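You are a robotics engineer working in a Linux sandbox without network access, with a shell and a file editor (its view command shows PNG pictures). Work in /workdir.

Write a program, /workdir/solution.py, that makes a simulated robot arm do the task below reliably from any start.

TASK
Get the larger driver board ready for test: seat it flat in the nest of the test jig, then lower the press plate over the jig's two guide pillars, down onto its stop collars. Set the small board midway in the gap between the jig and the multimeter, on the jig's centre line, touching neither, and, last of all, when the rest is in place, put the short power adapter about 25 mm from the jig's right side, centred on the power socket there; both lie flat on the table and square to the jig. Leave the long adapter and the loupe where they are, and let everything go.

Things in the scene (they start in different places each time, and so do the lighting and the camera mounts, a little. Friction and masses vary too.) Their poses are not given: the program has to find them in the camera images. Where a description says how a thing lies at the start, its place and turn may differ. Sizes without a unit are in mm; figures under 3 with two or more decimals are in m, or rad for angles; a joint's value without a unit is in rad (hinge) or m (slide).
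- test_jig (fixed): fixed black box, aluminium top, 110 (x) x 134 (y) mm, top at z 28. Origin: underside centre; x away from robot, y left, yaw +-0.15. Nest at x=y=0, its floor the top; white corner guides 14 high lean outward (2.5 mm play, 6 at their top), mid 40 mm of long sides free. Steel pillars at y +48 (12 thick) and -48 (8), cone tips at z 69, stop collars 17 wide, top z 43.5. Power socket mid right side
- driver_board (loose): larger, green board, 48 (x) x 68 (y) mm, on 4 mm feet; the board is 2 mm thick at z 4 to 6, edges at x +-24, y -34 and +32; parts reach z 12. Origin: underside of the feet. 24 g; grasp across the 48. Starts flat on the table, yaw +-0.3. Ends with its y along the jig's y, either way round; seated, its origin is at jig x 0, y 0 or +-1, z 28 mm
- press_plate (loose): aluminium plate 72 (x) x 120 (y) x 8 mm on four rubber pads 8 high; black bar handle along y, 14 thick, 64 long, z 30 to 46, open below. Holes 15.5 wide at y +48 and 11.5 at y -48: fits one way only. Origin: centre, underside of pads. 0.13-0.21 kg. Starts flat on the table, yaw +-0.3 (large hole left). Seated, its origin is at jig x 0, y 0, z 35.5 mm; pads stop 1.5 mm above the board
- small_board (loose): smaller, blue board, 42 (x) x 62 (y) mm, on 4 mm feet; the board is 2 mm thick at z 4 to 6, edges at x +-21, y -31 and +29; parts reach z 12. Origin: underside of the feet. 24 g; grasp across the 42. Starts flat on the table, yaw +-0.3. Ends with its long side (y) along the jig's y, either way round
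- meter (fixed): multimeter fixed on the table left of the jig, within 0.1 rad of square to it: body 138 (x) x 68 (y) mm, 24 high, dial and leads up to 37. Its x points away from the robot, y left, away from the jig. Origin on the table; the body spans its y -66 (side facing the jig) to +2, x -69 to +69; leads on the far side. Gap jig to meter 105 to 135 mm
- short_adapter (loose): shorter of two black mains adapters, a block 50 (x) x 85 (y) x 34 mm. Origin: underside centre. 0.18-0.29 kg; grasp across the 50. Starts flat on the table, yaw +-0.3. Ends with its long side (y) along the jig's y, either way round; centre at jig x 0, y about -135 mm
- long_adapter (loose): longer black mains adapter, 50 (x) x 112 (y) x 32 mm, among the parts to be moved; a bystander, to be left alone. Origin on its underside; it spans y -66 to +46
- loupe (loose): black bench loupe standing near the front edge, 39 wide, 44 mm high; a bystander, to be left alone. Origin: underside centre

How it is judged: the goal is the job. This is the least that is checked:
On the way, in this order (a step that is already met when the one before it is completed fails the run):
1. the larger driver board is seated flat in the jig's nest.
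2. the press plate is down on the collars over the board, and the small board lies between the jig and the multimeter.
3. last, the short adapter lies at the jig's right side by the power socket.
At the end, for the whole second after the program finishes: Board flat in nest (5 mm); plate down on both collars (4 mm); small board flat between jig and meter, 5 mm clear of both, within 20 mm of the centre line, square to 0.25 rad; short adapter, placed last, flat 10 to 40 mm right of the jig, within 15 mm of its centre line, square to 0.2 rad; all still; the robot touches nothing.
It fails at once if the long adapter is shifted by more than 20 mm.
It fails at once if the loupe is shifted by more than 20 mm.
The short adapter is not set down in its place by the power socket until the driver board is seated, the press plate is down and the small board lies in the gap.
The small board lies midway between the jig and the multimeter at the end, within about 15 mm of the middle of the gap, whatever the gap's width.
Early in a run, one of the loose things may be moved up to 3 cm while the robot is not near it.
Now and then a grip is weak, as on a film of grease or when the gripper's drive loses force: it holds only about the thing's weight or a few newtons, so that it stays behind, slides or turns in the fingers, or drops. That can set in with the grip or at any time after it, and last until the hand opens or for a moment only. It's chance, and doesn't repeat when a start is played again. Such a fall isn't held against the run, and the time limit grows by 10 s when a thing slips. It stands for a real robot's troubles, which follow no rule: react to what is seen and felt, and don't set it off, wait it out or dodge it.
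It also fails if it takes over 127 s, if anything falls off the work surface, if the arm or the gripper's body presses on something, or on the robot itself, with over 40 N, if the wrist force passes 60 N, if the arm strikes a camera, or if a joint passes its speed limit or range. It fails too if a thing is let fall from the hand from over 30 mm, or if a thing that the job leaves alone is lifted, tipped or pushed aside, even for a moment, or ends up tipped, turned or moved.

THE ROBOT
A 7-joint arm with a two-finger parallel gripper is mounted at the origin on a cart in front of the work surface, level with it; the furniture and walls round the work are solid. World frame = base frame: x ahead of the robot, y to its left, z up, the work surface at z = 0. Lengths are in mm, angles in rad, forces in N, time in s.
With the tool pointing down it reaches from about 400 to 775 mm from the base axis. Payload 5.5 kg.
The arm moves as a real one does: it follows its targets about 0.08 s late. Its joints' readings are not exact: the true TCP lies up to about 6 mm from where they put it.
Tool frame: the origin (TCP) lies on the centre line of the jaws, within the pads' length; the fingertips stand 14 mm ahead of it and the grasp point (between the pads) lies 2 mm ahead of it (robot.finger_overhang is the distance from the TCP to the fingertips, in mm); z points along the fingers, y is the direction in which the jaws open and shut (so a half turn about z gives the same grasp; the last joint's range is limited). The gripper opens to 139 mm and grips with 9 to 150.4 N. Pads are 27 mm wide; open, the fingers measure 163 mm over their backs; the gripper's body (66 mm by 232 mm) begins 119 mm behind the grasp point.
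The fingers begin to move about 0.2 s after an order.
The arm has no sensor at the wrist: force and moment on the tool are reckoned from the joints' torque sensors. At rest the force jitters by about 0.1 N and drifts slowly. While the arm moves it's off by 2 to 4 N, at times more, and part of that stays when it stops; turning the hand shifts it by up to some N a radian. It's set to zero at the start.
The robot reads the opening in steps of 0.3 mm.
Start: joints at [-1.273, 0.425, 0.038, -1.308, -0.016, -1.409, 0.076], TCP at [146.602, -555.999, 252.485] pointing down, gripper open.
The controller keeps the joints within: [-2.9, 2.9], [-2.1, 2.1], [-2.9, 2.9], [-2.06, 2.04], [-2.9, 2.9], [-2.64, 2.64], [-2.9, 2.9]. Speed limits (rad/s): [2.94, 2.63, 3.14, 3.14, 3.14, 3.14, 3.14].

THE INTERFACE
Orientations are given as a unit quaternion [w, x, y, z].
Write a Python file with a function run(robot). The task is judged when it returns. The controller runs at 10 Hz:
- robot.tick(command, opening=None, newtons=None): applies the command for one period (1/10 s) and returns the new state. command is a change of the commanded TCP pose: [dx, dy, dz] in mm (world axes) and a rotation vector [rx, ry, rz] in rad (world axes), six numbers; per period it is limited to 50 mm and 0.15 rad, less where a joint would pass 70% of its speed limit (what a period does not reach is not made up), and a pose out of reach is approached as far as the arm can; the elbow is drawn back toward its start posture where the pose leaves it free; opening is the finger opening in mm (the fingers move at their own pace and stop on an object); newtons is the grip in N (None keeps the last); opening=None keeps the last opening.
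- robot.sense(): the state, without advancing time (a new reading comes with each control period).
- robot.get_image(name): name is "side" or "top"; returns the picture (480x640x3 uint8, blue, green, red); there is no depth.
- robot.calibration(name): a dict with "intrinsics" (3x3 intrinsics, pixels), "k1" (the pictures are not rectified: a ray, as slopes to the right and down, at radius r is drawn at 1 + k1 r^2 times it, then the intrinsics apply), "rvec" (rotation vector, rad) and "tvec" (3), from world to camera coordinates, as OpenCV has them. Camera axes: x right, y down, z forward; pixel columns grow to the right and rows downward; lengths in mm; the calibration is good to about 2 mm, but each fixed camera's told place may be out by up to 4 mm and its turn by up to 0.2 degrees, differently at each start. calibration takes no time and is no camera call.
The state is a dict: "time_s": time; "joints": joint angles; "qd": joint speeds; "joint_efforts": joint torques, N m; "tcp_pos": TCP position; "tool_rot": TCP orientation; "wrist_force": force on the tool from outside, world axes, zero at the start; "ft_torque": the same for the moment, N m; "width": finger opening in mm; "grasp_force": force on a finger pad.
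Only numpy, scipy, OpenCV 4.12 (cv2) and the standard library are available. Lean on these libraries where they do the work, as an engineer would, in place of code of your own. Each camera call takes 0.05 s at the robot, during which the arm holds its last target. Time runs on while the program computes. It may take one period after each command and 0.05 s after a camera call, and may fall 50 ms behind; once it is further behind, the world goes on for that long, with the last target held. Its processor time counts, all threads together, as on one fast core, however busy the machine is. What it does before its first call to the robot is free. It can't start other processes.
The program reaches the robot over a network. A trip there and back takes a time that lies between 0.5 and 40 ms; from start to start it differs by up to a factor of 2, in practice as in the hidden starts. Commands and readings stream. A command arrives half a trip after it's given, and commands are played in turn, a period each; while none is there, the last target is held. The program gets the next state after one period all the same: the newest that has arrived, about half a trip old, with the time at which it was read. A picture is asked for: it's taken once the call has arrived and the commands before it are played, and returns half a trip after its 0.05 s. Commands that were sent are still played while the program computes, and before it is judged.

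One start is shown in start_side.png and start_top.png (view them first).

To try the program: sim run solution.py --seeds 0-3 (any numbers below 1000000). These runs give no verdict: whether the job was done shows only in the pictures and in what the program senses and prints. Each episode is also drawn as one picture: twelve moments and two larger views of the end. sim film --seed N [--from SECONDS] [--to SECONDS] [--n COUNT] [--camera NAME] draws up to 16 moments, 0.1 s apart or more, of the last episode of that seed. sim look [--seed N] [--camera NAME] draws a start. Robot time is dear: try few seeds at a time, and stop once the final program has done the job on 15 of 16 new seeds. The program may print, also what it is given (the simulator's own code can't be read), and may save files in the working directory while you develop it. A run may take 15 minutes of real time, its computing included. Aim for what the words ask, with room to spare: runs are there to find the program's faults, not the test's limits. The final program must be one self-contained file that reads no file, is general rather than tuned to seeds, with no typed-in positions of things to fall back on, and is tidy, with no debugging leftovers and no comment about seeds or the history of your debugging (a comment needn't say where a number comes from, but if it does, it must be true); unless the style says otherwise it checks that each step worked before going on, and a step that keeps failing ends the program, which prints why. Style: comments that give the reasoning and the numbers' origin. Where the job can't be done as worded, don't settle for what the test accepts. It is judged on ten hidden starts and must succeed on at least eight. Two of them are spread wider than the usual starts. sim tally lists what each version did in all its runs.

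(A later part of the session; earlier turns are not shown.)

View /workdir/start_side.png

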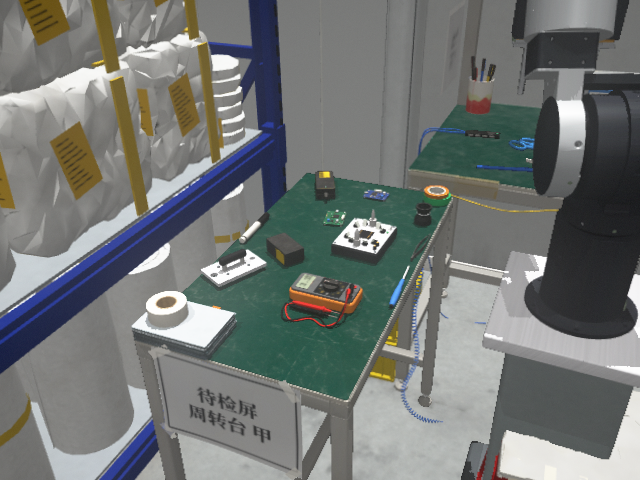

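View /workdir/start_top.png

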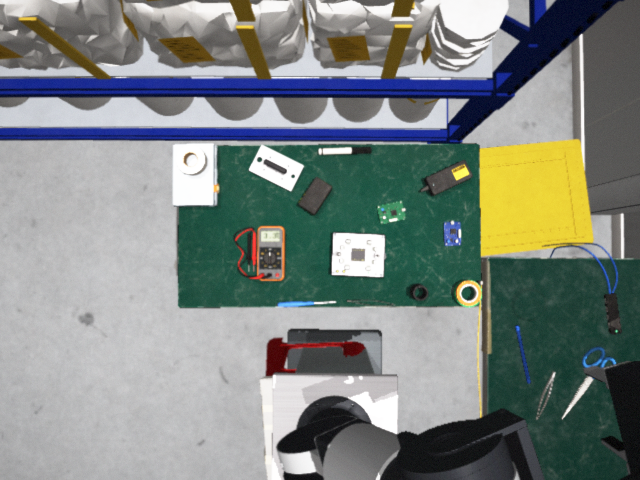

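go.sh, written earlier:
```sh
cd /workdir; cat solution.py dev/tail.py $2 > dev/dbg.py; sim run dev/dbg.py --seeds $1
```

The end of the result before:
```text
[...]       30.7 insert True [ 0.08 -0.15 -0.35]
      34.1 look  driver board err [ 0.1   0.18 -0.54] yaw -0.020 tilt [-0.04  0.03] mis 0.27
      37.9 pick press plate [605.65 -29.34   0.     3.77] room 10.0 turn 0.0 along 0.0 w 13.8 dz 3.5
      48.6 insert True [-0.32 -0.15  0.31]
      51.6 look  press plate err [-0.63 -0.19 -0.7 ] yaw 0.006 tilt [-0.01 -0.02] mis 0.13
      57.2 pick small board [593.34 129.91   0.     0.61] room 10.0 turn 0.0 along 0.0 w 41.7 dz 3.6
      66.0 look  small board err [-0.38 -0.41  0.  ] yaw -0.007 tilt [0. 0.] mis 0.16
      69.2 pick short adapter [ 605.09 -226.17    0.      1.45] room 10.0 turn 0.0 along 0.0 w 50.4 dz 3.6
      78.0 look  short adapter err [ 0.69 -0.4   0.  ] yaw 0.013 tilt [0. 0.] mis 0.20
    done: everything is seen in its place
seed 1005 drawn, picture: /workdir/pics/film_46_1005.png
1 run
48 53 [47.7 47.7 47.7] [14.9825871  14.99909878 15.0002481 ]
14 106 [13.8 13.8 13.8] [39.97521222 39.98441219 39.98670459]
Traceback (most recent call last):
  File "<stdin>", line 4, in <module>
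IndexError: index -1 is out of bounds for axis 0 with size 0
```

```bash
cd /workdir; PYTHONPATH=dev python3 - <<'E'
from ed import edit
edit((("    def lower(self","        rest, stalled = "),'''    def lower(self, lowest, expected, give_way=False):
        """Lowers until something stops the hand; returns at what height, or None. With
        give_way it yields sideways, so that cones and sloping guides can centre the load.

        At 6.5 mm/s the bare fingertips met the table with up to 50 N, so below the height
        where a stop is expected it goes at 3.5. The force reading alone may be off by 4 N,
        so the hand must also have stopped moving."""
'''),
("TICK * (speed if pose[2] - speed * TICK > slow_below else TOUCH_SPEED)","TICK * (6.5 if pose[2] > expected else 3.5)"),
("GUARDED_SPEED, TOUCH_SPEED = 6.5, 3.5     # mm/s, see Arm.lower\n",""),
("GUARDED_SPEED, at[2] + doubt)","at[2] + doubt)"),
("arm.lower(hand[2] - 5, 20, hand[2] + 2)","arm.lower(hand[2] - 5, hand[2] + 1)"),
("GUARDED_SPEED, hand[2] + 1, give_way","hand[2] + 1, give_way"),
("            # It may hang lower than it was gripped: a board by 5 mm, the others by more.\n            arm.move_to_height(hand[2] + (10 if tips < 5 else 20))","            arm.move_to_height(hand[2] + SAG[name] + 2)"),
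("""        # The margin allows for a load that has slid down in the fingers.
        height = max(sample(swept(radius + 12), path).max() + 20 + tips, arm.target[2] + 15)
""","""        clearance = tips + SAG[name] + 12
        height = max(sample(swept(radius + 12), path).max() + clearance, arm.target[2] + 15)
"""),
("LENGTHS = {","""# How far a load can slide down between the pads and still be held.
SAG = {DRIVER: 5, PLATE: 20, SMALL: 5, SHORT: 22}
LENGTHS = {"""),
("entry + 6], hand)","entry + (4 if shift else SAG[name])], hand)"),
("""            if shift:
                arm.move_to_height(above[2], 60)
""","""            if shift:
                above[2] = max(above[2], arm.target[2] + 4)
                arm.move_to_height(above[2], 60)
"""),
)
edit(("""            above = np.r_[place([0, shift, entry + (4 if shift else SAG[name])], hand), hand[3:]]
            if shift:
                above[2] = max(above[2], arm.target[2] + 4)
""","""            above = np.r_[place([0, shift, entry + SAG[name]], hand), hand[3:]]
            if shift:
                above[2] = max(hand[2] + entry, arm.target[2]) + 4
"""))
E
awk 'length>100' solution.py
cat > dev/inj4.py <<'E'
_pick=Job.pick
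def pick(self,name,grasp,yaw):
    old=GRASPS[name]
    if name in (SHORT,PLATE) and name not in G.setdefault('inj',[]):
        G['inj'].append(name);GRASPS[name]=(old[0],old[1]+(13 if name==PLATE else 17),*old[2:]);print('inject')
    _pick(self,name,grasp,yaw);GRASPS[name]=old
Job.pick=pick
E
sh dev/go.sh 3 dev/inj4.py
```

```text
seed 3: ran (106.3 s, 2.37 s of it while the program computed)
  peaks (forces smoothed over 0.04 s; joint_speed as a share of its limit): {'wrist_N': 25.31, 'joint_speed': 0.56}
  printed:
    log 249795
       0.7 look 
      15.1 offset [0.36 4.04 0.  ] jig [463.81 107.06] dyaw -0.000
      18.2 look 
      23.4 pick driver board [ 556.69 -169.45    0.      4.51] room 10.0 turn 0.0 along 0.0 w 47.7 dz 3.4
      32.0 insert True [ 0.18  0.04 -0.14]
      35.6 look  driver board err [ 0.98  0.02 -0.49] yaw -0.011 tilt [-0.02  0.03] mis 0.25
    inject
      39.5 pick press plate [688.57 167.35   0.     3.93] room 10.0 turn 0.0 along 0.0 w 13.8 dz 3.4
      50.0 insert False [-0.28 -0.09 12.64]
    the press plate doesn't go into its place; putting it down to grasp it anew
      59.3 look 
      63.2 pick press plate [689.19 168.68   0.     7.07] room 10.0 turn 0.0 along 0.0 w 13.8 dz 3.4
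      75.2 insert True [-0.37 -0.21 -0.56]
      78.6 look  press plate err [-0.22 -1.78 -1.17] yaw -0.001 tilt [-0.02 -0.01] mis 0.30
      84.2 pick small board [621.92 106.     0.     1.46] room 10.0 turn 0.0 along 0.0 w 41.7 dz 3.5
      93.7 look  small board err [0.63 0.31 0.  ] yaw -0.009 tilt [0. 0.] mis 0.14
    inject
      97.1 pick short adapter [548.97 -11.5    0.     2.52] room 10.0 turn 0.0 along 0.0 w 50.1 dz 3.5
     105.0 look  short adapter err [0.2  0.28 0.  ] yaw 0.018 tilt [0. 0.] mis 0.15
    done: everything is seen in its place
seed 3 drawn, picture: /workdir/pics/film_47_3.png
1 run
```

```bash
cd /workdir; sed -n '/^    def move(self/,/^    def hand_yaw/p' solution.py; python3 -m py_compile solution.py
```

```bash
cd /workdir; md5sum solution.py; sim run solution.py --seeds 2000-2007 | grep -v "drawn\|printed"; python3 dev/ends.py $(seq 2000 2007)
```

View /tmp/a.png

```text
    def move(self, pose, speed=450, bulge=0.0, opening=None):
        """Moves without feeling for contact; raises Retry if what it holds drops out."""
        start = self.target
        length = np.linalg.norm(pose[:3] - start[:3]) + abs(bulge)
        # The last joint makes up the hand's turn less the base's, and has its own limit.
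        wrist = pose[3] - start[3] - azimuth(pose) + azimuth(start)
        seconds = max(length / speed, np.linalg.norm(pose[3:] - start[3:]) / 1.4,
                      abs(wrist) / 1.8, TICK)
        ticks = math.ceil(seconds / TICK)
        share = np.cumsum(np.convolve(np.ones(ticks) / ticks, self.RAMP))
        for point, s in zip(arc(start[:3], pose[:3], bulge, share), share):
            self.step(np.r_[point, start[3:] + s * (pose[3:] - start[3:])], opening)
            if pose[2] < start[2]:      # stop at once: what fell lies under the fingertips
                self.check_load()
        self.check_load()

    def check_load(self):
        if self.squeeze is not None and self.width < self.squeeze + 0.7:
            self.squeeze = None
            raise Retry('it slipped out of the fingers')

    def move_to_height(self, z, speed=250):
        self.move(np.r_[self.target[:2], z, self.target[3:]], speed)

    def arrive(self):
        """Waits in free space until the hand is at its target. The controller doesn't make
        up what a limit kept it from doing, so a lasting error is commanded again."""
        for _ in range(3):
            for _ in range(7):
                self.step()
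                error = self.measured() - self.target
                if np.abs(error[:3]).max() < 0.8 and np.abs(error[3:]).max() < 0.006:
                    return
            if np.abs(error[:3]).max() < 2 and np.abs(error[3:]).max() < 0.015:
                return
            wanted, self.target = self.target, self.measured()
            self.move(wanted, 100)
        raise Failure(f"the arm can't reach {np.round(self.target[:3])}")

    def lower(self, lowest, expected, give_way=False):
        """Lowers until something stops the hand; returns at what height, or None. With
        give_way it yields sideways, so that cones and sloping guides can centre the load.

        At 6.5 mm/s the bare fingertips met the table with up to 50 N, so below the height
        where a stop is expected it goes at 3.5. The force reading alone may be off by 4 N,
        so the hand must also have stopped moving."""
        rest, stalled = self.force, []
        while self.target[2] > lowest:
            push, z = self.force - rest, self.measured()[2]
            pose = self.target.copy()
            if push[2] < 4:
                stalled = []
                pose[2] -= TICK * (6.5 if pose[2] > expected else 3.5)
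            else:
                # Presses with about 10 N; the arm's stiffness is about 20 N/mm.
                stalled.append(z)
                pose[2] = z - 0.3 if push[2] > 12 else pose[2] - np.clip((10 - push[2]) / 40, 0, 1)
            patience = 6 if give_way else 3
            stopped = len(stalled) >= patience and stalled[-patience] - z < 0.15
            # A long creep means that the load is caught at one end and turns in the fingers.
            if stopped or len(stalled) > 16:
                self.unload(z, rest)
                return z
            if give_way:
                excess = push[:2] - np.clip(push[:2], -2, 2)
                pose[:2] += np.clip(0.06 * excess, -0.6, 0.6)
            self.step(pose)
            self.check_load()
        return None

    def unload(self, z, rest):
        """Backs off a contact at height z: fingers that move while pressed down jam."""
        for lift in np.arange(0.4, 2.5, 0.25):
            self.step(np.r_[self.target[:2], z + lift, self.target[3:]])
            if (self.force - rest)[2] < 3:
                return

    def close(self, width, newtons):
        """Grips something of that width; returns whether it is between the pads.

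        The jaws are sent only 2.5 mm past the width. Should the grip fail they then stay
        there, instead of snapping shut on a board's parts and flipping it on edge."""
        squeeze = width - 2.5
        for opening in np.arange(self.width - 8, squeeze, -8):      # slowly, not to flick it
            self.step(None, opening, newtons)
        previous = math.inf
        for tick in range(12):
            self.step(None, squeeze, newtons)
            if tick >= 3 and abs(previous - self.width) < 0.2:
                break
            previous = self.width
        self.squeeze = squeeze
        return squeeze + 0.7 <= self.width < width + 4

    def release(self, opening):
        self.squeeze = None
        for _ in range(15):
            self.step(None, opening)
            if self.width > opening - 2:
                return
        raise Failure("the fingers don't open")

    def centre_on_fixed(self, width):
        """Shuts the jaws gently on something fixed, yielding along them until both pads
        touch. Returns where the hand then is, or None if it isn't about that wide."""
        axis, rest = orientation(self.target)[:, 0], self.force
        opening, settled, start = self.width, 0, self.target
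        for _ in range(40):
            push = (self.force - rest) @ axis
            pose = self.target.copy()
            pose[:3] += axis * np.clip(0.1 * (push - np.clip(push, -2, 2)), -1.5, 1.5)
            opening, previous = max(opening - 5, self.width - 16, 0), self.width
            self.step(pose, opening, 9)
            gripping = self.state['grasp_force'] > 4 and abs(previous - self.width) < 0.2
            settled = settled + 1 if gripping and abs(push) < 6 else 0
            if settled == 2:
                break
        centre, felt = self.measured(), self.width
        self.release(min(felt + 14, FULL_OPENING))
        if width - 6 < felt < width + 1.5 and np.linalg.norm((centre - start)[:2]) < 17:
            return centre[:2]
        return None


# ---------------------------------------------------------------- the job

# Width across the jaws, fingertip height above the thing's underside, grip force, and how
# far the grasp may be moved along the thing. A board's edge is at z 4 to 6, so the tips go
# almost to the table; the nest leaves (40 - 27) / 2 = 6.5 beside the pads. The plate is
# gripped at the middle of its handle so that it hangs level.
GRASPS = {DRIVER: (48, 1.2, 15, 3), PLATE: (14, 22, 40, 0),
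          SMALL: (42, 1.2, 15, 9), SHORT: (50, 9, 15, 6)}
# How far a load can slide down between the pads and still be held.
SAG = {DRIVER: 5, PLATE: 20, SMALL: 5, SHORT: 22}
LENGTHS = {DRIVER: 66, SMALL: 60, SHORT: 85}     # for grasping by the ends

# In the jig's frame. The adapter: half the jig, the 25 mm gap, and half its own length.
SEATS = {DRIVER: (0, 0, 28), PLATE: (0, 0, 35.5), SHORT: (0, -(67 + 25 + 42.5), 0)}

# What counts as done: mm along the jig's x and y, yaw. The first two are the play of nest
# and pillars plus what the camera can tell.
TOLERANCES = {DRIVER: (3.8, 4.2, 0.13), PLATE: (3.3, 3.3, 0.06),
              SMALL: (8, 7, 0.1), SHORT: (6, 6, 0.09)}

LOOKOUTS = (325, -410, 180), (190, -500, 230)   # where the arm hides none of the bench
ATTEMPTS = 5

# room: clearance on each face of the fingers; turn: of the jaws from the thing's x;
# along, across: where the hand stands off the thing's middle; width: of what is gripped.
Grasp = namedtuple('Grasp', 'room turn along across width opening')


class Job:
    def __init__(self, robot, templates):
        self.arm, self.scene = Arm(robot), Scene(robot, templates)
        self.goals = {}
        self.expected = {}          # where things were last set down
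        self.felt_seated = set()    # those that were felt to reach their seat in the jig
        self.obstructed = set()     # those at whose sides the fingers didn't get down
        self.table_felt = False

    def run(self):
        self.feel_for_jig()
        tries, lookout = dict.fromkeys(GRASPS, 0), 0
        while True:
            self.look(LOOKOUTS[lookout])
            name = next((n for n in (DRIVER, PLATE, SMALL, SHORT) if not self.in_place(n)), None)
            if name is None:
                return
            tries[name] += 1
            if name in self.scene.unseen and not self.scene.covering(name):
                if tries[name] > ATTEMPTS:
                    raise Failure(f"can't find the {name} lying right side up on the bench")
                lookout = 1 - lookout       # the arm's shadow falls elsewhere from there
            elif tries[name] > ATTEMPTS:
                raise Failure(f'the {name} is not in its place after {ATTEMPTS} attempts')
            else:
                try:
                    self.advance(name)
                except Retry as trouble:
                    print(f'{name}: {trouble}; looking again')
                    self.arm.move_to_height(150)    # it may have come to rest on the pillars

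    # ---- moving about

    def travel(self, pose, opening=None):
        """Takes the empty hand up and across to above the pose, round the arm's base."""
        arm = self.arm
        things = [*self.scene.poses.items(), *self.expected.items()]
        height = max(top_of(name, at) for name, at in things) + 22   # well over any error
        if arm.target[2] < height - 1:
            arm.move_to_height(height)
        end = np.r_[pose[:2], max(pose[2], height), pose[3:]]
        arm.move(end, bulge=self.routes(end)[0][0], opening=opening)

    def routes(self, end):
        """(bulge, points) of paths from the hand to the end within reach, straightest first."""
        start = self.arm.target
        radii = [np.hypot(*p[:2]) for p in (start, end)]
        low, high = min(REACH[0], *radii) - 2, max(REACH[1], *radii) + 2
        paths = [(b, arc(start[:3], end[:3], b, np.linspace(0, 1, 30)))
                 for b in sorted(range(-150, 151, 25), key=abs)]
        return [(b, path) for b, path in paths
                if all(low < r < high for r in np.hypot(*path[:, :2].T))] or paths[:1]

    def look(self, lookout):
        swing = azimuth(lookout) - azimuth(self.arm.target)
        self.travel(flat(*lookout[:2], self.arm.target[3] + swing, lookout[2]))
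        self.scene.take_pictures()
        self.scene.look(self.expected)

    def hand_yaw(self, *stops):
```

```text
3de48f377936cde01048a033c2665119  solution.py
seed 2000: ran (87.38 s, 2.08 s of it while the program computed)
  peaks (forces smoothed over 0.04 s; joint_speed as a share of its limit): {'wrist_N': 22.95, 'joint_speed': 0.54}
    done: everything is seen in its place
seed 2001: ran (82.84 s, 1.91 s of it while the program computed)
  peaks (forces smoothed over 0.04 s; joint_speed as a share of its limit): {'wrist_N': 24.93, 'joint_speed': 0.54}
    done: everything is seen in its place
seed 2002: ran (85.25 s, 2.17 s of it while the program computed)
  peaks (forces smoothed over 0.04 s; joint_speed as a share of its limit): {'wrist_N': 15.6, 'joint_speed': 0.49}
    done: everything is seen in its place
seed 2003: ran (88.32 s, 1.87 s of it while the program computed)
  peaks (forces smoothed over 0.04 s; joint_speed as a share of its limit): {'wrist_N': 24.84, 'joint_speed': 0.52}
    done: everything is seen in its place
seed 2004: ran (81.42 s, 1.88 s of it while the program computed)
  peaks (forces smoothed over 0.04 s; joint_speed as a share of its limit): {'wrist_N': 14.71, 'joint_speed': 0.37}
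    done: everything is seen in its place
seed 2005: ran (85.07 s, 1.83 s of it while the program computed)
  peaks (forces smoothed over 0.04 s; joint_speed as a share of its limit): {'wrist_N': 13.43, 'joint_speed': 0.37}
    done: everything is seen in its place
seed 2006: ran (91.91 s, 2.27 s of it while the program computed)
  peaks (forces smoothed over 0.04 s; joint_speed as a share of its limit): {'wrist_N': 24.77, 'joint_speed': 0.44}
    short adapter: it slipped out of the fingers; looking again
    done: everything is seen in its place
seed 2007: ran (86.38 s, 1.93 s of it while the program computed)
  peaks (forces smoothed over 0.04 s; joint_speed as a share of its limit): {'wrist_N': 17.53, 'joint_speed': 0.52}
    done: everything is seen in its place
8 run
```

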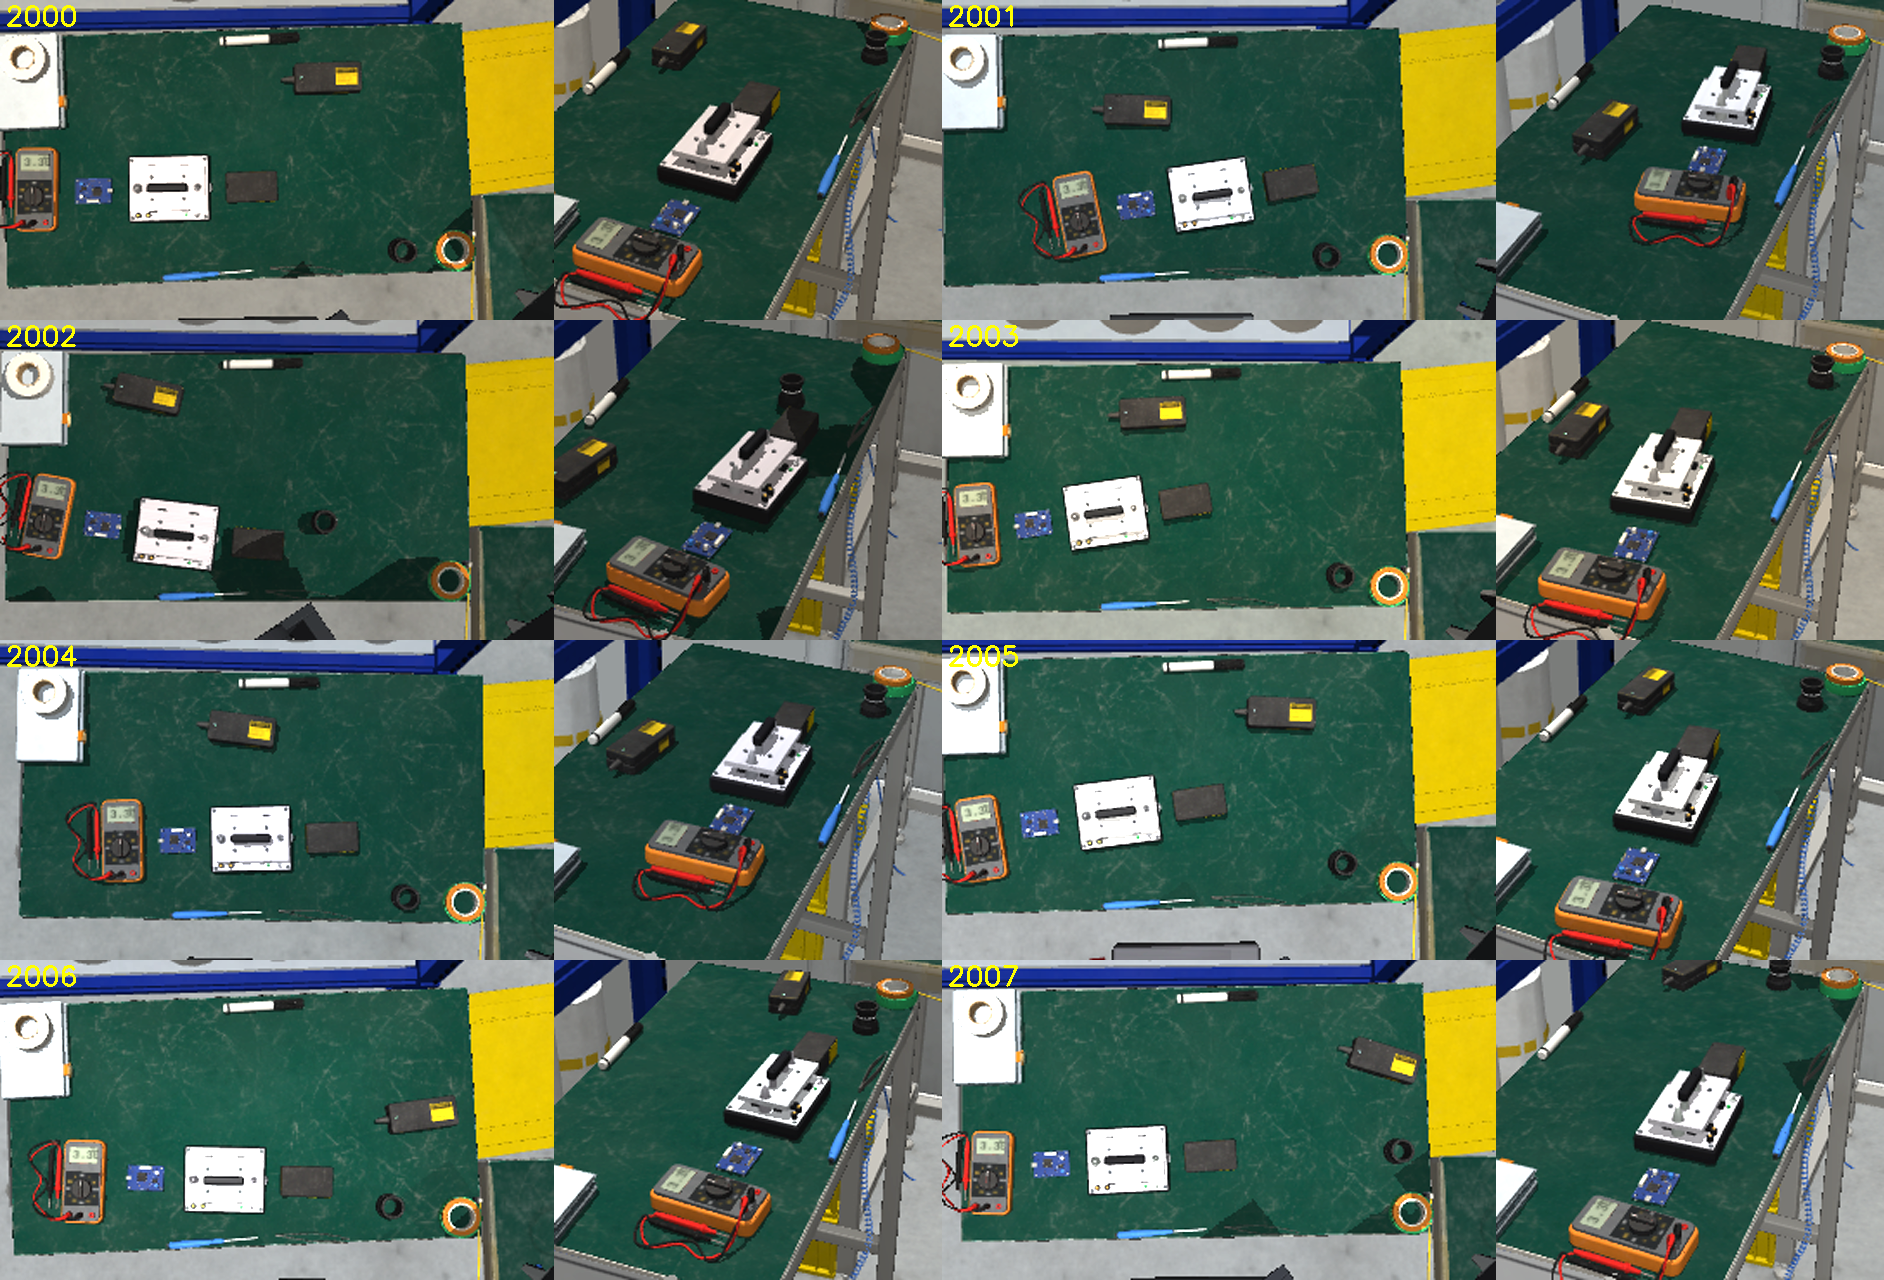

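```bash
cd /workdir; sim run solution.py --seeds 2008-2015 | grep -v "drawn\|printed"; python3 dev/ends.py $(seq 2008 2015)
```

View /tmp/a.png

```text
seed 2008: ran (84.03 s, 1.83 s of it while the program computed)
  peaks (forces smoothed over 0.04 s; joint_speed as a share of its limit): {'wrist_N': 27.12, 'joint_speed': 0.45}
    done: everything is seen in its place
seed 2009: ran (87.76 s, 2.02 s of it while the program computed)
  peaks (forces smoothed over 0.04 s; joint_speed as a share of its limit): {'wrist_N': 19.83, 'joint_speed': 0.54}
    done: everything is seen in its place
seed 2010: ran (110.22 s, 2.36 s of it while the program computed)
  peaks (forces smoothed over 0.04 s; joint_speed as a share of its limit): {'wrist_N': 25.66, 'joint_speed': 0.51}
    moving the small board to a free place first
    small board: it slipped out of the fingers; looking again
    done: everything is seen in its place
seed 2011: ran (79.51 s, 1.97 s of it while the program computed)
  peaks (forces smoothed over 0.04 s; joint_speed as a share of its limit): {'wrist_N': 15.78, 'joint_speed': 0.56}
    the short adapter goes 10 mm off its place, to keep clear of a bystander
    done: everything is seen in its place
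seed 2012: ran (95.87 s, 2.12 s of it while the program computed)
  peaks (forces smoothed over 0.04 s; joint_speed as a share of its limit): {'wrist_N': 28.64, 'joint_speed': 0.55}
    press plate: it slipped out of the fingers; looking again
    done: everything is seen in its place
seed 2013: ran (85.44 s, 2.01 s of it while the program computed)
  peaks (forces smoothed over 0.04 s; joint_speed as a share of its limit): {'wrist_N': 25.24, 'joint_speed': 0.53}
    done: everything is seen in its place
seed 2014: ran (83.46 s, 1.87 s of it while the program computed)
  peaks (forces smoothed over 0.04 s; joint_speed as a share of its limit): {'wrist_N': 17.95, 'joint_speed': 0.37}
    done: everything is seen in its place
seed 2015: ran (80.28 s, 1.94 s of it while the program computed)
  peaks (forces smoothed over 0.04 s; joint_speed as a share of its limit): {'wrist_N': 17.26, 'joint_speed': 0.37}
    done: everything is seen in its place
8 run
```

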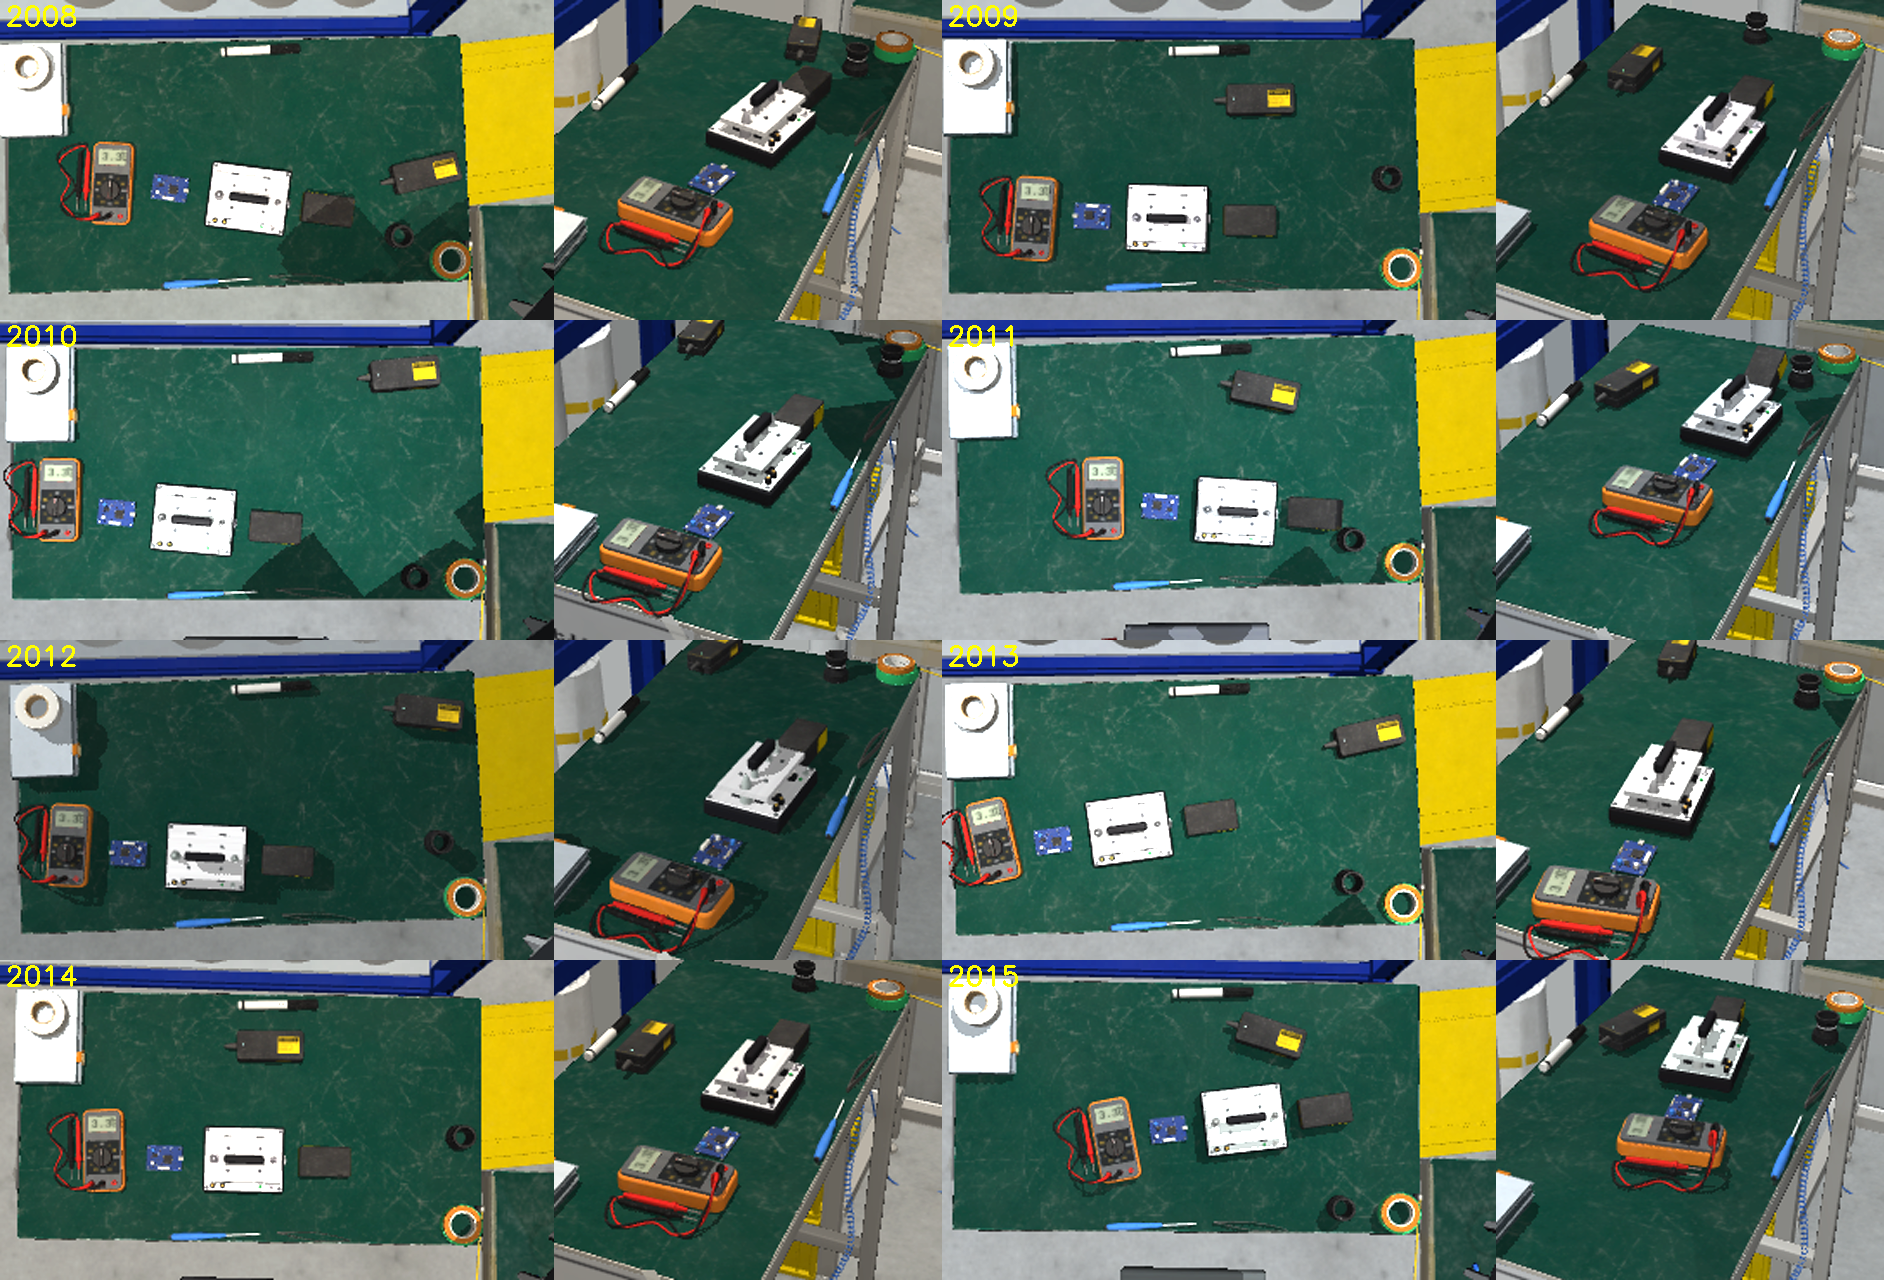

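```bash
cd /workdir && md5sum solution.py && sim tally | tail -40; sim film --seed 2011 --from 60 --to 82 --n 12 --camera top
```

```bash
cd /workdir && wc -l solution.py && grep -n -i -E "seed|open\(|np\.load|imwrite|imread|debug|TODO" solution.py; grep -n -E "^(import|from) " solution.py
```

```text
3de48f377936cde01048a033c2665119  solution.py
versions 1-3: 22 runs
version 4, dev/dbg.py: 2 runs, on seeds 0,8; peak wrist force 35 N, highest fall 1 mm, largest shift of a thing to be left alone 0 mm
version 5, dev/dbg.py: 4 runs, on seeds 109,136,184,208; peak wrist force 39 N, highest fall 1 mm, largest shift of a thing to be left alone 0 mm
version 6, dev/dbg.py: 2 runs, on seeds 1-2; peak wrist force 36 N, highest fall 35 mm, largest shift of a thing to be left alone 0 mm
version 7, dev/dbg.py: 1 runs, on seeds 0; peak wrist force 0 N, highest fall 0 mm, largest shift of a thing to be left alone 0 mm
version 8, dev/dbg.py: 1 runs, on seeds 0; peak wrist force 2 N, highest fall 0 mm, largest shift of a thing to be left alone 0 mm
version 9, solution.py: 10 runs, on seeds 1000-1009; peak wrist force 49 N, highest fall 0 mm, largest shift of a thing to be left alone 0 mm
version 10, dev/dbg.py: 1 runs, on seeds 1005; peak wrist force 49 N, highest fall 0 mm, largest shift of a thing to be left alone 0 mm
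version 11, dev/dbg.py: 1 runs, on seeds 1005; peak wrist force 18 N, highest fall 57 mm, largest shift of a thing to be left alone 0 mm
version 12, dev/dbg.py: 1 runs, on seeds 0; peak wrist force 23 N, highest fall 0 mm, largest shift of a thing to be left alone 0 mm
version 13, dev/dbg.py: 1 runs, on seeds 1005; peak wrist force 19 N, highest fall 0 mm, largest shift of a thing to be left alone 0 mm
version 14, dev/dbg.py: 1 runs, on seeds 3; peak wrist force 25 N, highest fall 0 mm, largest shift of a thing to be left alone 0 mm
version 15, solution.py as it stands: 16 runs, on seeds 2000-2015; peak wrist force 29 N, highest fall 44 mm, largest shift of a thing to be left alone 6 mm
picture: /workdir/pics/part_3_2011.png
```

```text
1094 solution.py
10:import itertools
11:import math
12:from collections import namedtuple
14:import cv2
15:import numpy as np
16:from scipy.spatial.transform import Rotation
```

View /workdir/pics/part_3_2011.png

```bash
cd /workdir && sim --help; sim tally --help; sim film --help; ls -lt . dev pics data | head -120
```

```bash
cd /workdir && sed -n 1,560p solution.py
```

```bash
cd /workdir && sed -n 560,1094p solution.py
```

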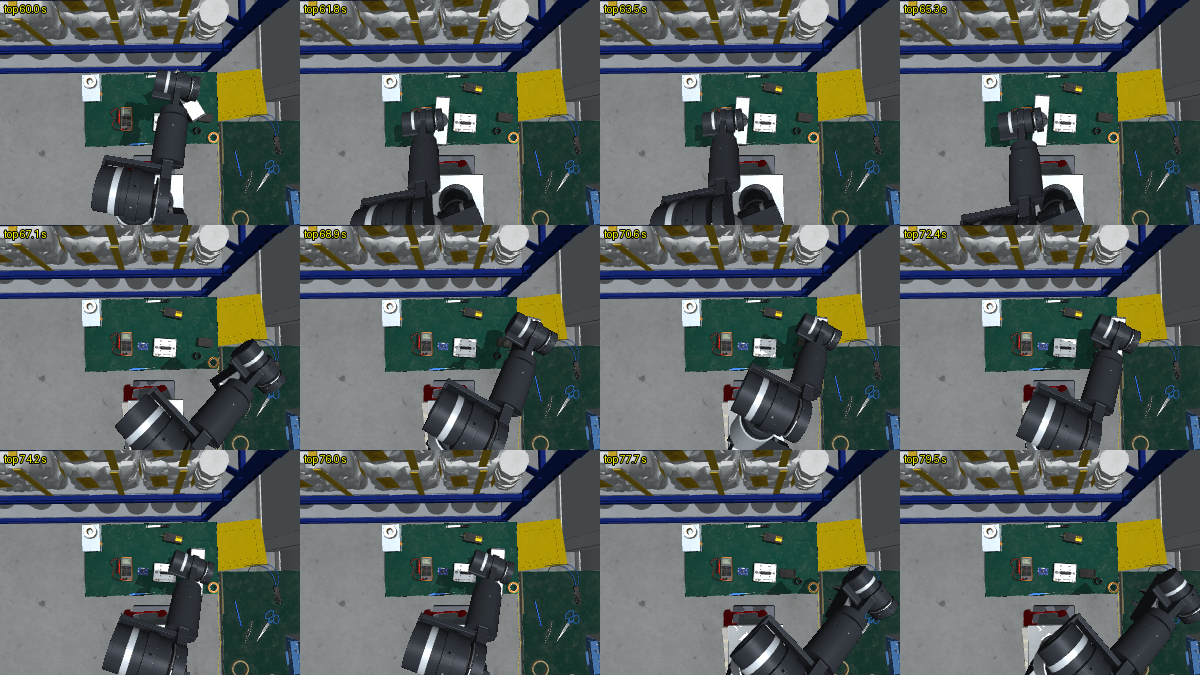

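```text
usage: sim [-h] {run,look,film,tally} ...

positional arguments:
  {run,look,film,tally}

options:
  -h, --help            show this help message and exit
usage: sim tally [-h] [program]

positional arguments:
  program

options:
  -h, --help  show this help message and exit
usage: sim film [-h] [--seed SEED] [--from START] [--to STOP] [--n N]
                [--camera CAMERA]

options:
  -h, --help       show this help message and exit
  --seed SEED
  --from START
  --to STOP
  --n N
  --camera CAMERA
pics:
total 46012
-rw-r--r-- 1 agent agent  443824 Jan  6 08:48 part_3_2011.png
-rw-r--r-- 1 agent agent  972510 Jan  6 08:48 film_63_2015.png
-rw-r--r-- 1 agent agent  939094 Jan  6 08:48 film_63_2014.png
-rw-r--r-- 1 agent agent  993673 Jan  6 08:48 film_63_2013.png
-rw-r--r-- 1 agent agent  913828 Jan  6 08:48 film_63_2012.png
-rw-r--r-- 1 agent agent 1002518 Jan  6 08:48 film_63_2011.png
-rw-r--r-- 1 agent agent  992951 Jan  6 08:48 film_63_2010.png
-rw-r--r-- 1 agent agent  960163 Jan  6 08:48 film_63_2009.png
-rw-r--r-- 1 agent agent 1000433 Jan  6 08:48 film_63_2008.png
-rw-r--r-- 1 agent agent  988862 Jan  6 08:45 film_55_2007.png
-rw-r--r-- 1 agent agent  975965 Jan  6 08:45 film_55_2006.png
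-rw-r--r-- 1 agent agent  987113 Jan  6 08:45 film_55_2005.png
-rw-r--r-- 1 agent agent  947731 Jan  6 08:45 film_55_2004.png
-rw-r--r-- 1 agent agent  955462 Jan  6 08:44 film_55_2003.png
-rw-r--r-- 1 agent agent  900431 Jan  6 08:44 film_55_2002.png
-rw-r--r-- 1 agent agent  923050 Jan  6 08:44 film_55_2001.png
-rw-r--r-- 1 agent agent  927474 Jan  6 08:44 film_55_2000.png
-rw-r--r-- 1 agent agent  900932 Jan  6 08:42 film_47_3.png
-rw-r--r-- 1 agent agent  860893 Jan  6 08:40 film_46_1005.png
-rw-r--r-- 1 agent agent  408402 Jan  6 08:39 part_2_1005.png
-rw-r--r-- 1 agent agent  899672 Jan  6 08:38 film_45_0.png
-rw-r--r-- 1 agent agent  851846 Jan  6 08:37 film_44_1005.png
-rw-r--r-- 1 agent agent  855935 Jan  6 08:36 film_43_1005.png
-rw-r--r-- 1 agent agent  948540 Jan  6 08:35 film_42_1009.png
-rw-r--r-- 1 agent agent  862941 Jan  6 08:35 film_42_1008.png
-rw-r--r-- 1 agent agent 1003691 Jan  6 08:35 film_42_1007.png
-rw-r--r-- 1 agent agent  943153 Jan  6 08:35 film_42_1006.png
-rw-r--r-- 1 agent agent  855808 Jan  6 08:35 film_42_1005.png
-rw-r--r-- 1 agent agent  849506 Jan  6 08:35 film_42_1004.png
-rw-r--r-- 1 agent agent  975614 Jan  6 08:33 film_36_1003.png
-rw-r--r-- 1 agent agent  973542 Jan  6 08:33 film_36_1002.png
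-rw-r--r-- 1 agent agent 1015519 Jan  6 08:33 film_36_1001.png
-rw-r--r-- 1 agent agent  983320 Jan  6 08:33 film_36_1000.png
-rw-r--r-- 1 agent agent  886870 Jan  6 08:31 film_32_0.png
-rw-r--r-- 1 agent agent  999159 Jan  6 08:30 film_30_2.png
-rw-r--r-- 1 agent agent  923306 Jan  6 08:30 film_30_1.png
-rw-r--r-- 1 agent agent  984633 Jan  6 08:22 film_28_208.png
-rw-r--r-- 1 agent agent  967326 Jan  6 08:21 film_27_184.png
-rw-r--r-- 1 agent agent 1011267 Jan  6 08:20 film_26_136.png
-rw-r--r-- 1 agent agent  926236 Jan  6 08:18 film_25_109.png
-rw-r--r-- 1 agent agent 1009625 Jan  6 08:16 film_24_8.png
-rw-r--r-- 1 agent agent  897067 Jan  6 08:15 film_23_0.png
-rw-r--r-- 1 agent agent  517386 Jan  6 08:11 part_1_8.png
-rw-r--r-- 1 agent agent  970074 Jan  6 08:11 film_22_9.png
-rw-r--r-- 1 agent agent  990457 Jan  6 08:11 film_22_8.png
-rw-r--r-- 1 agent agent  967128 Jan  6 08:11 film_22_7.png
-rw-r--r-- 1 agent agent 1026531 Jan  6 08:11 film_22_6.png
-rw-r--r-- 1 agent agent  899078 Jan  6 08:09 film_18_0.png
-rw-r--r-- 1 agent agent  884659 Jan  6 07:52 film_17_0.png
-rw-r--r-- 1 agent agent  479773 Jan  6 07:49 look_4.png
-rw-r--r-- 1 agent agent  300894 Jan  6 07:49 part_0_11.png
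-rw-r--r-- 1 agent agent  460034 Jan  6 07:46 look_3.png
-rw-r--r-- 1 agent agent  444856 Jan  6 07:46 look_2.png
-rw-r--r-- 1 agent agent  443151 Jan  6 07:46 look_1.png

data:
total 275304
-rw-r--r-- 1 agent agent 13112675 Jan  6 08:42 run_249795.pkl
-rw-r--r-- 1 agent agent   203800 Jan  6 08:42 log_249795.bin
-rw-r--r-- 1 agent agent 11215444 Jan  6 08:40 run_640108.pkl
-rw-r--r-- 1 agent agent   150600 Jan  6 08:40 log_640108.bin
-rw-r--r-- 1 agent agent 11222044 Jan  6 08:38 run_205388.pkl
-rw-r--r-- 1 agent agent   157200 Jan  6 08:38 log_205388.bin
-rw-r--r-- 1 agent agent 16828785 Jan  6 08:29 run_759003.pkl
-rw-r--r-- 1 agent agent   232000 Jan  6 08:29 log_759003.bin
-rw-r--r-- 1 agent agent   241200 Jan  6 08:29 log_128617.bin
-rw-r--r-- 1 agent agent 13089479 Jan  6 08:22 run_173.pkl
-rw-r--r-- 1 agent agent   180600 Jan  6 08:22 log_173.bin
-rw-r--r-- 1 agent agent 11214244 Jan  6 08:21 run_246102.pkl
-rw-r--r-- 1 agent agent   149400 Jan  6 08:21 log_246102.bin
-rw-r--r-- 1 agent agent 14969506 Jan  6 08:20 run_198281.pkl
-rw-r--r-- 1 agent agent   216600 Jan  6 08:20 log_198281.bin
-rw-r--r-- 1 agent agent 13070194 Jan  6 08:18 run_120363.pkl
-rw-r--r-- 1 agent agent   161400 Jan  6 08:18 log_120363.bin
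-rw-r--r-- 1 agent agent 11227444 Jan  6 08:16 run_9494.pkl
-rw-r--r-- 1 agent agent   162600 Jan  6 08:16 log_9494.bin
-rw-r--r-- 1 agent agent 11252408 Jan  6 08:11 run_233215.pkl
-rw-r--r-- 1 agent agent  9373493 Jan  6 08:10 run_357006.pkl
-rw-r--r-- 1 agent agent  9365893 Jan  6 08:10 run_703556.pkl
drwxr-xr-x 2 agent agent     4096 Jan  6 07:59 look
-rw-r--r-- 1 agent agent  7373314 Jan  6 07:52 exp1.pkl
-rw-r--r-- 1 agent agent    11145 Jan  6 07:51 poses.pkl
-rw-r--r-- 1 agent agent  1080128 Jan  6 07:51 t_meter.npy
-rw-r--r-- 1 agent agent  1080128 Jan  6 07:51 t_loupe.npy
-rw-r--r-- 1 agent agent  1080128 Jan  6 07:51 t_long.npy
-rw-r--r-- 1 agent agent  1080128 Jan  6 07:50 t_short.npy
-rw-r--r-- 1 agent agent  1080128 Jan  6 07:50 t_small.npy
-rw-r--r-- 1 agent agent  1080128 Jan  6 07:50 t_driver.npy
-rw-r--r-- 1 agent agent  1080128 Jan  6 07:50 t_plate.npy
-rw-r--r-- 1 agent agent  1080128 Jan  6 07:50 t_jig.npy
-rw-r--r-- 1 agent agent  7374493 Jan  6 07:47 s15.pkl
-rw-r--r-- 1 agent agent  7374493 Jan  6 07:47 s14.pkl
-rw-r--r-- 1 agent agent  7374493 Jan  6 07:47 s13.pkl
-rw-r--r-- 1 agent agent  7374493 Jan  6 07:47 s12.pkl
-rw-r--r-- 1 agent agent  7374493 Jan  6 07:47 s11.pkl
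-rw-r--r-- 1 agent agent  7374493 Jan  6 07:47 s10.pkl
-rw-r--r-- 1 agent agent  7374493 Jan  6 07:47 s9.pkl
-rw-r--r-- 1 agent agent  7374493 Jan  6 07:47 s8.pkl
-rw-r--r-- 1 agent agent  7374493 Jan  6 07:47 s7.pkl
-rw-r--r-- 1 agent agent  7374493 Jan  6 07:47 s6.pkl
-rw-r--r-- 1 agent agent  7374493 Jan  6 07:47 s5.pkl
-rw-r--r-- 1 agent agent  7374493 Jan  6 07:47 s4.pkl
-rw-r--r-- 1 agent agent  7374493 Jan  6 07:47 s3.pkl
-rw-r--r-- 1 agent agent  7374493 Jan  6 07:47 s2.pkl
-rw-r--r-- 1 agent agent  7374493 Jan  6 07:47 s1.pkl
-rw-r--r-- 1 agent agent  7374493 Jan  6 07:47 s0.pkl

dev:
total 240
-rw-r--r-- 1 agent agent 56443 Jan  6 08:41 dbg.py
-rw-r--r-- 1 agent agent   310 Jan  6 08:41 inj4.py
-rw-r--r-- 1 agent agent   369 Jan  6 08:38 peaks.py
-rw-r--r-- 1 agent agent   520 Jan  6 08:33 ends.py
-rw-r--r-- 1 agent agent 53814 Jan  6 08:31 final1.py
-rw-r--r-- 1 agent agent  2245 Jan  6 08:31 tail.py
-rw-r--r-- 1 agent agent   418 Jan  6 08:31 inj3.py
-rw-r--r-- 1 agent agent   599 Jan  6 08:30 reach.py
-rw-r--r-- 1 agent agent   477 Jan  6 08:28 inj2.py
```

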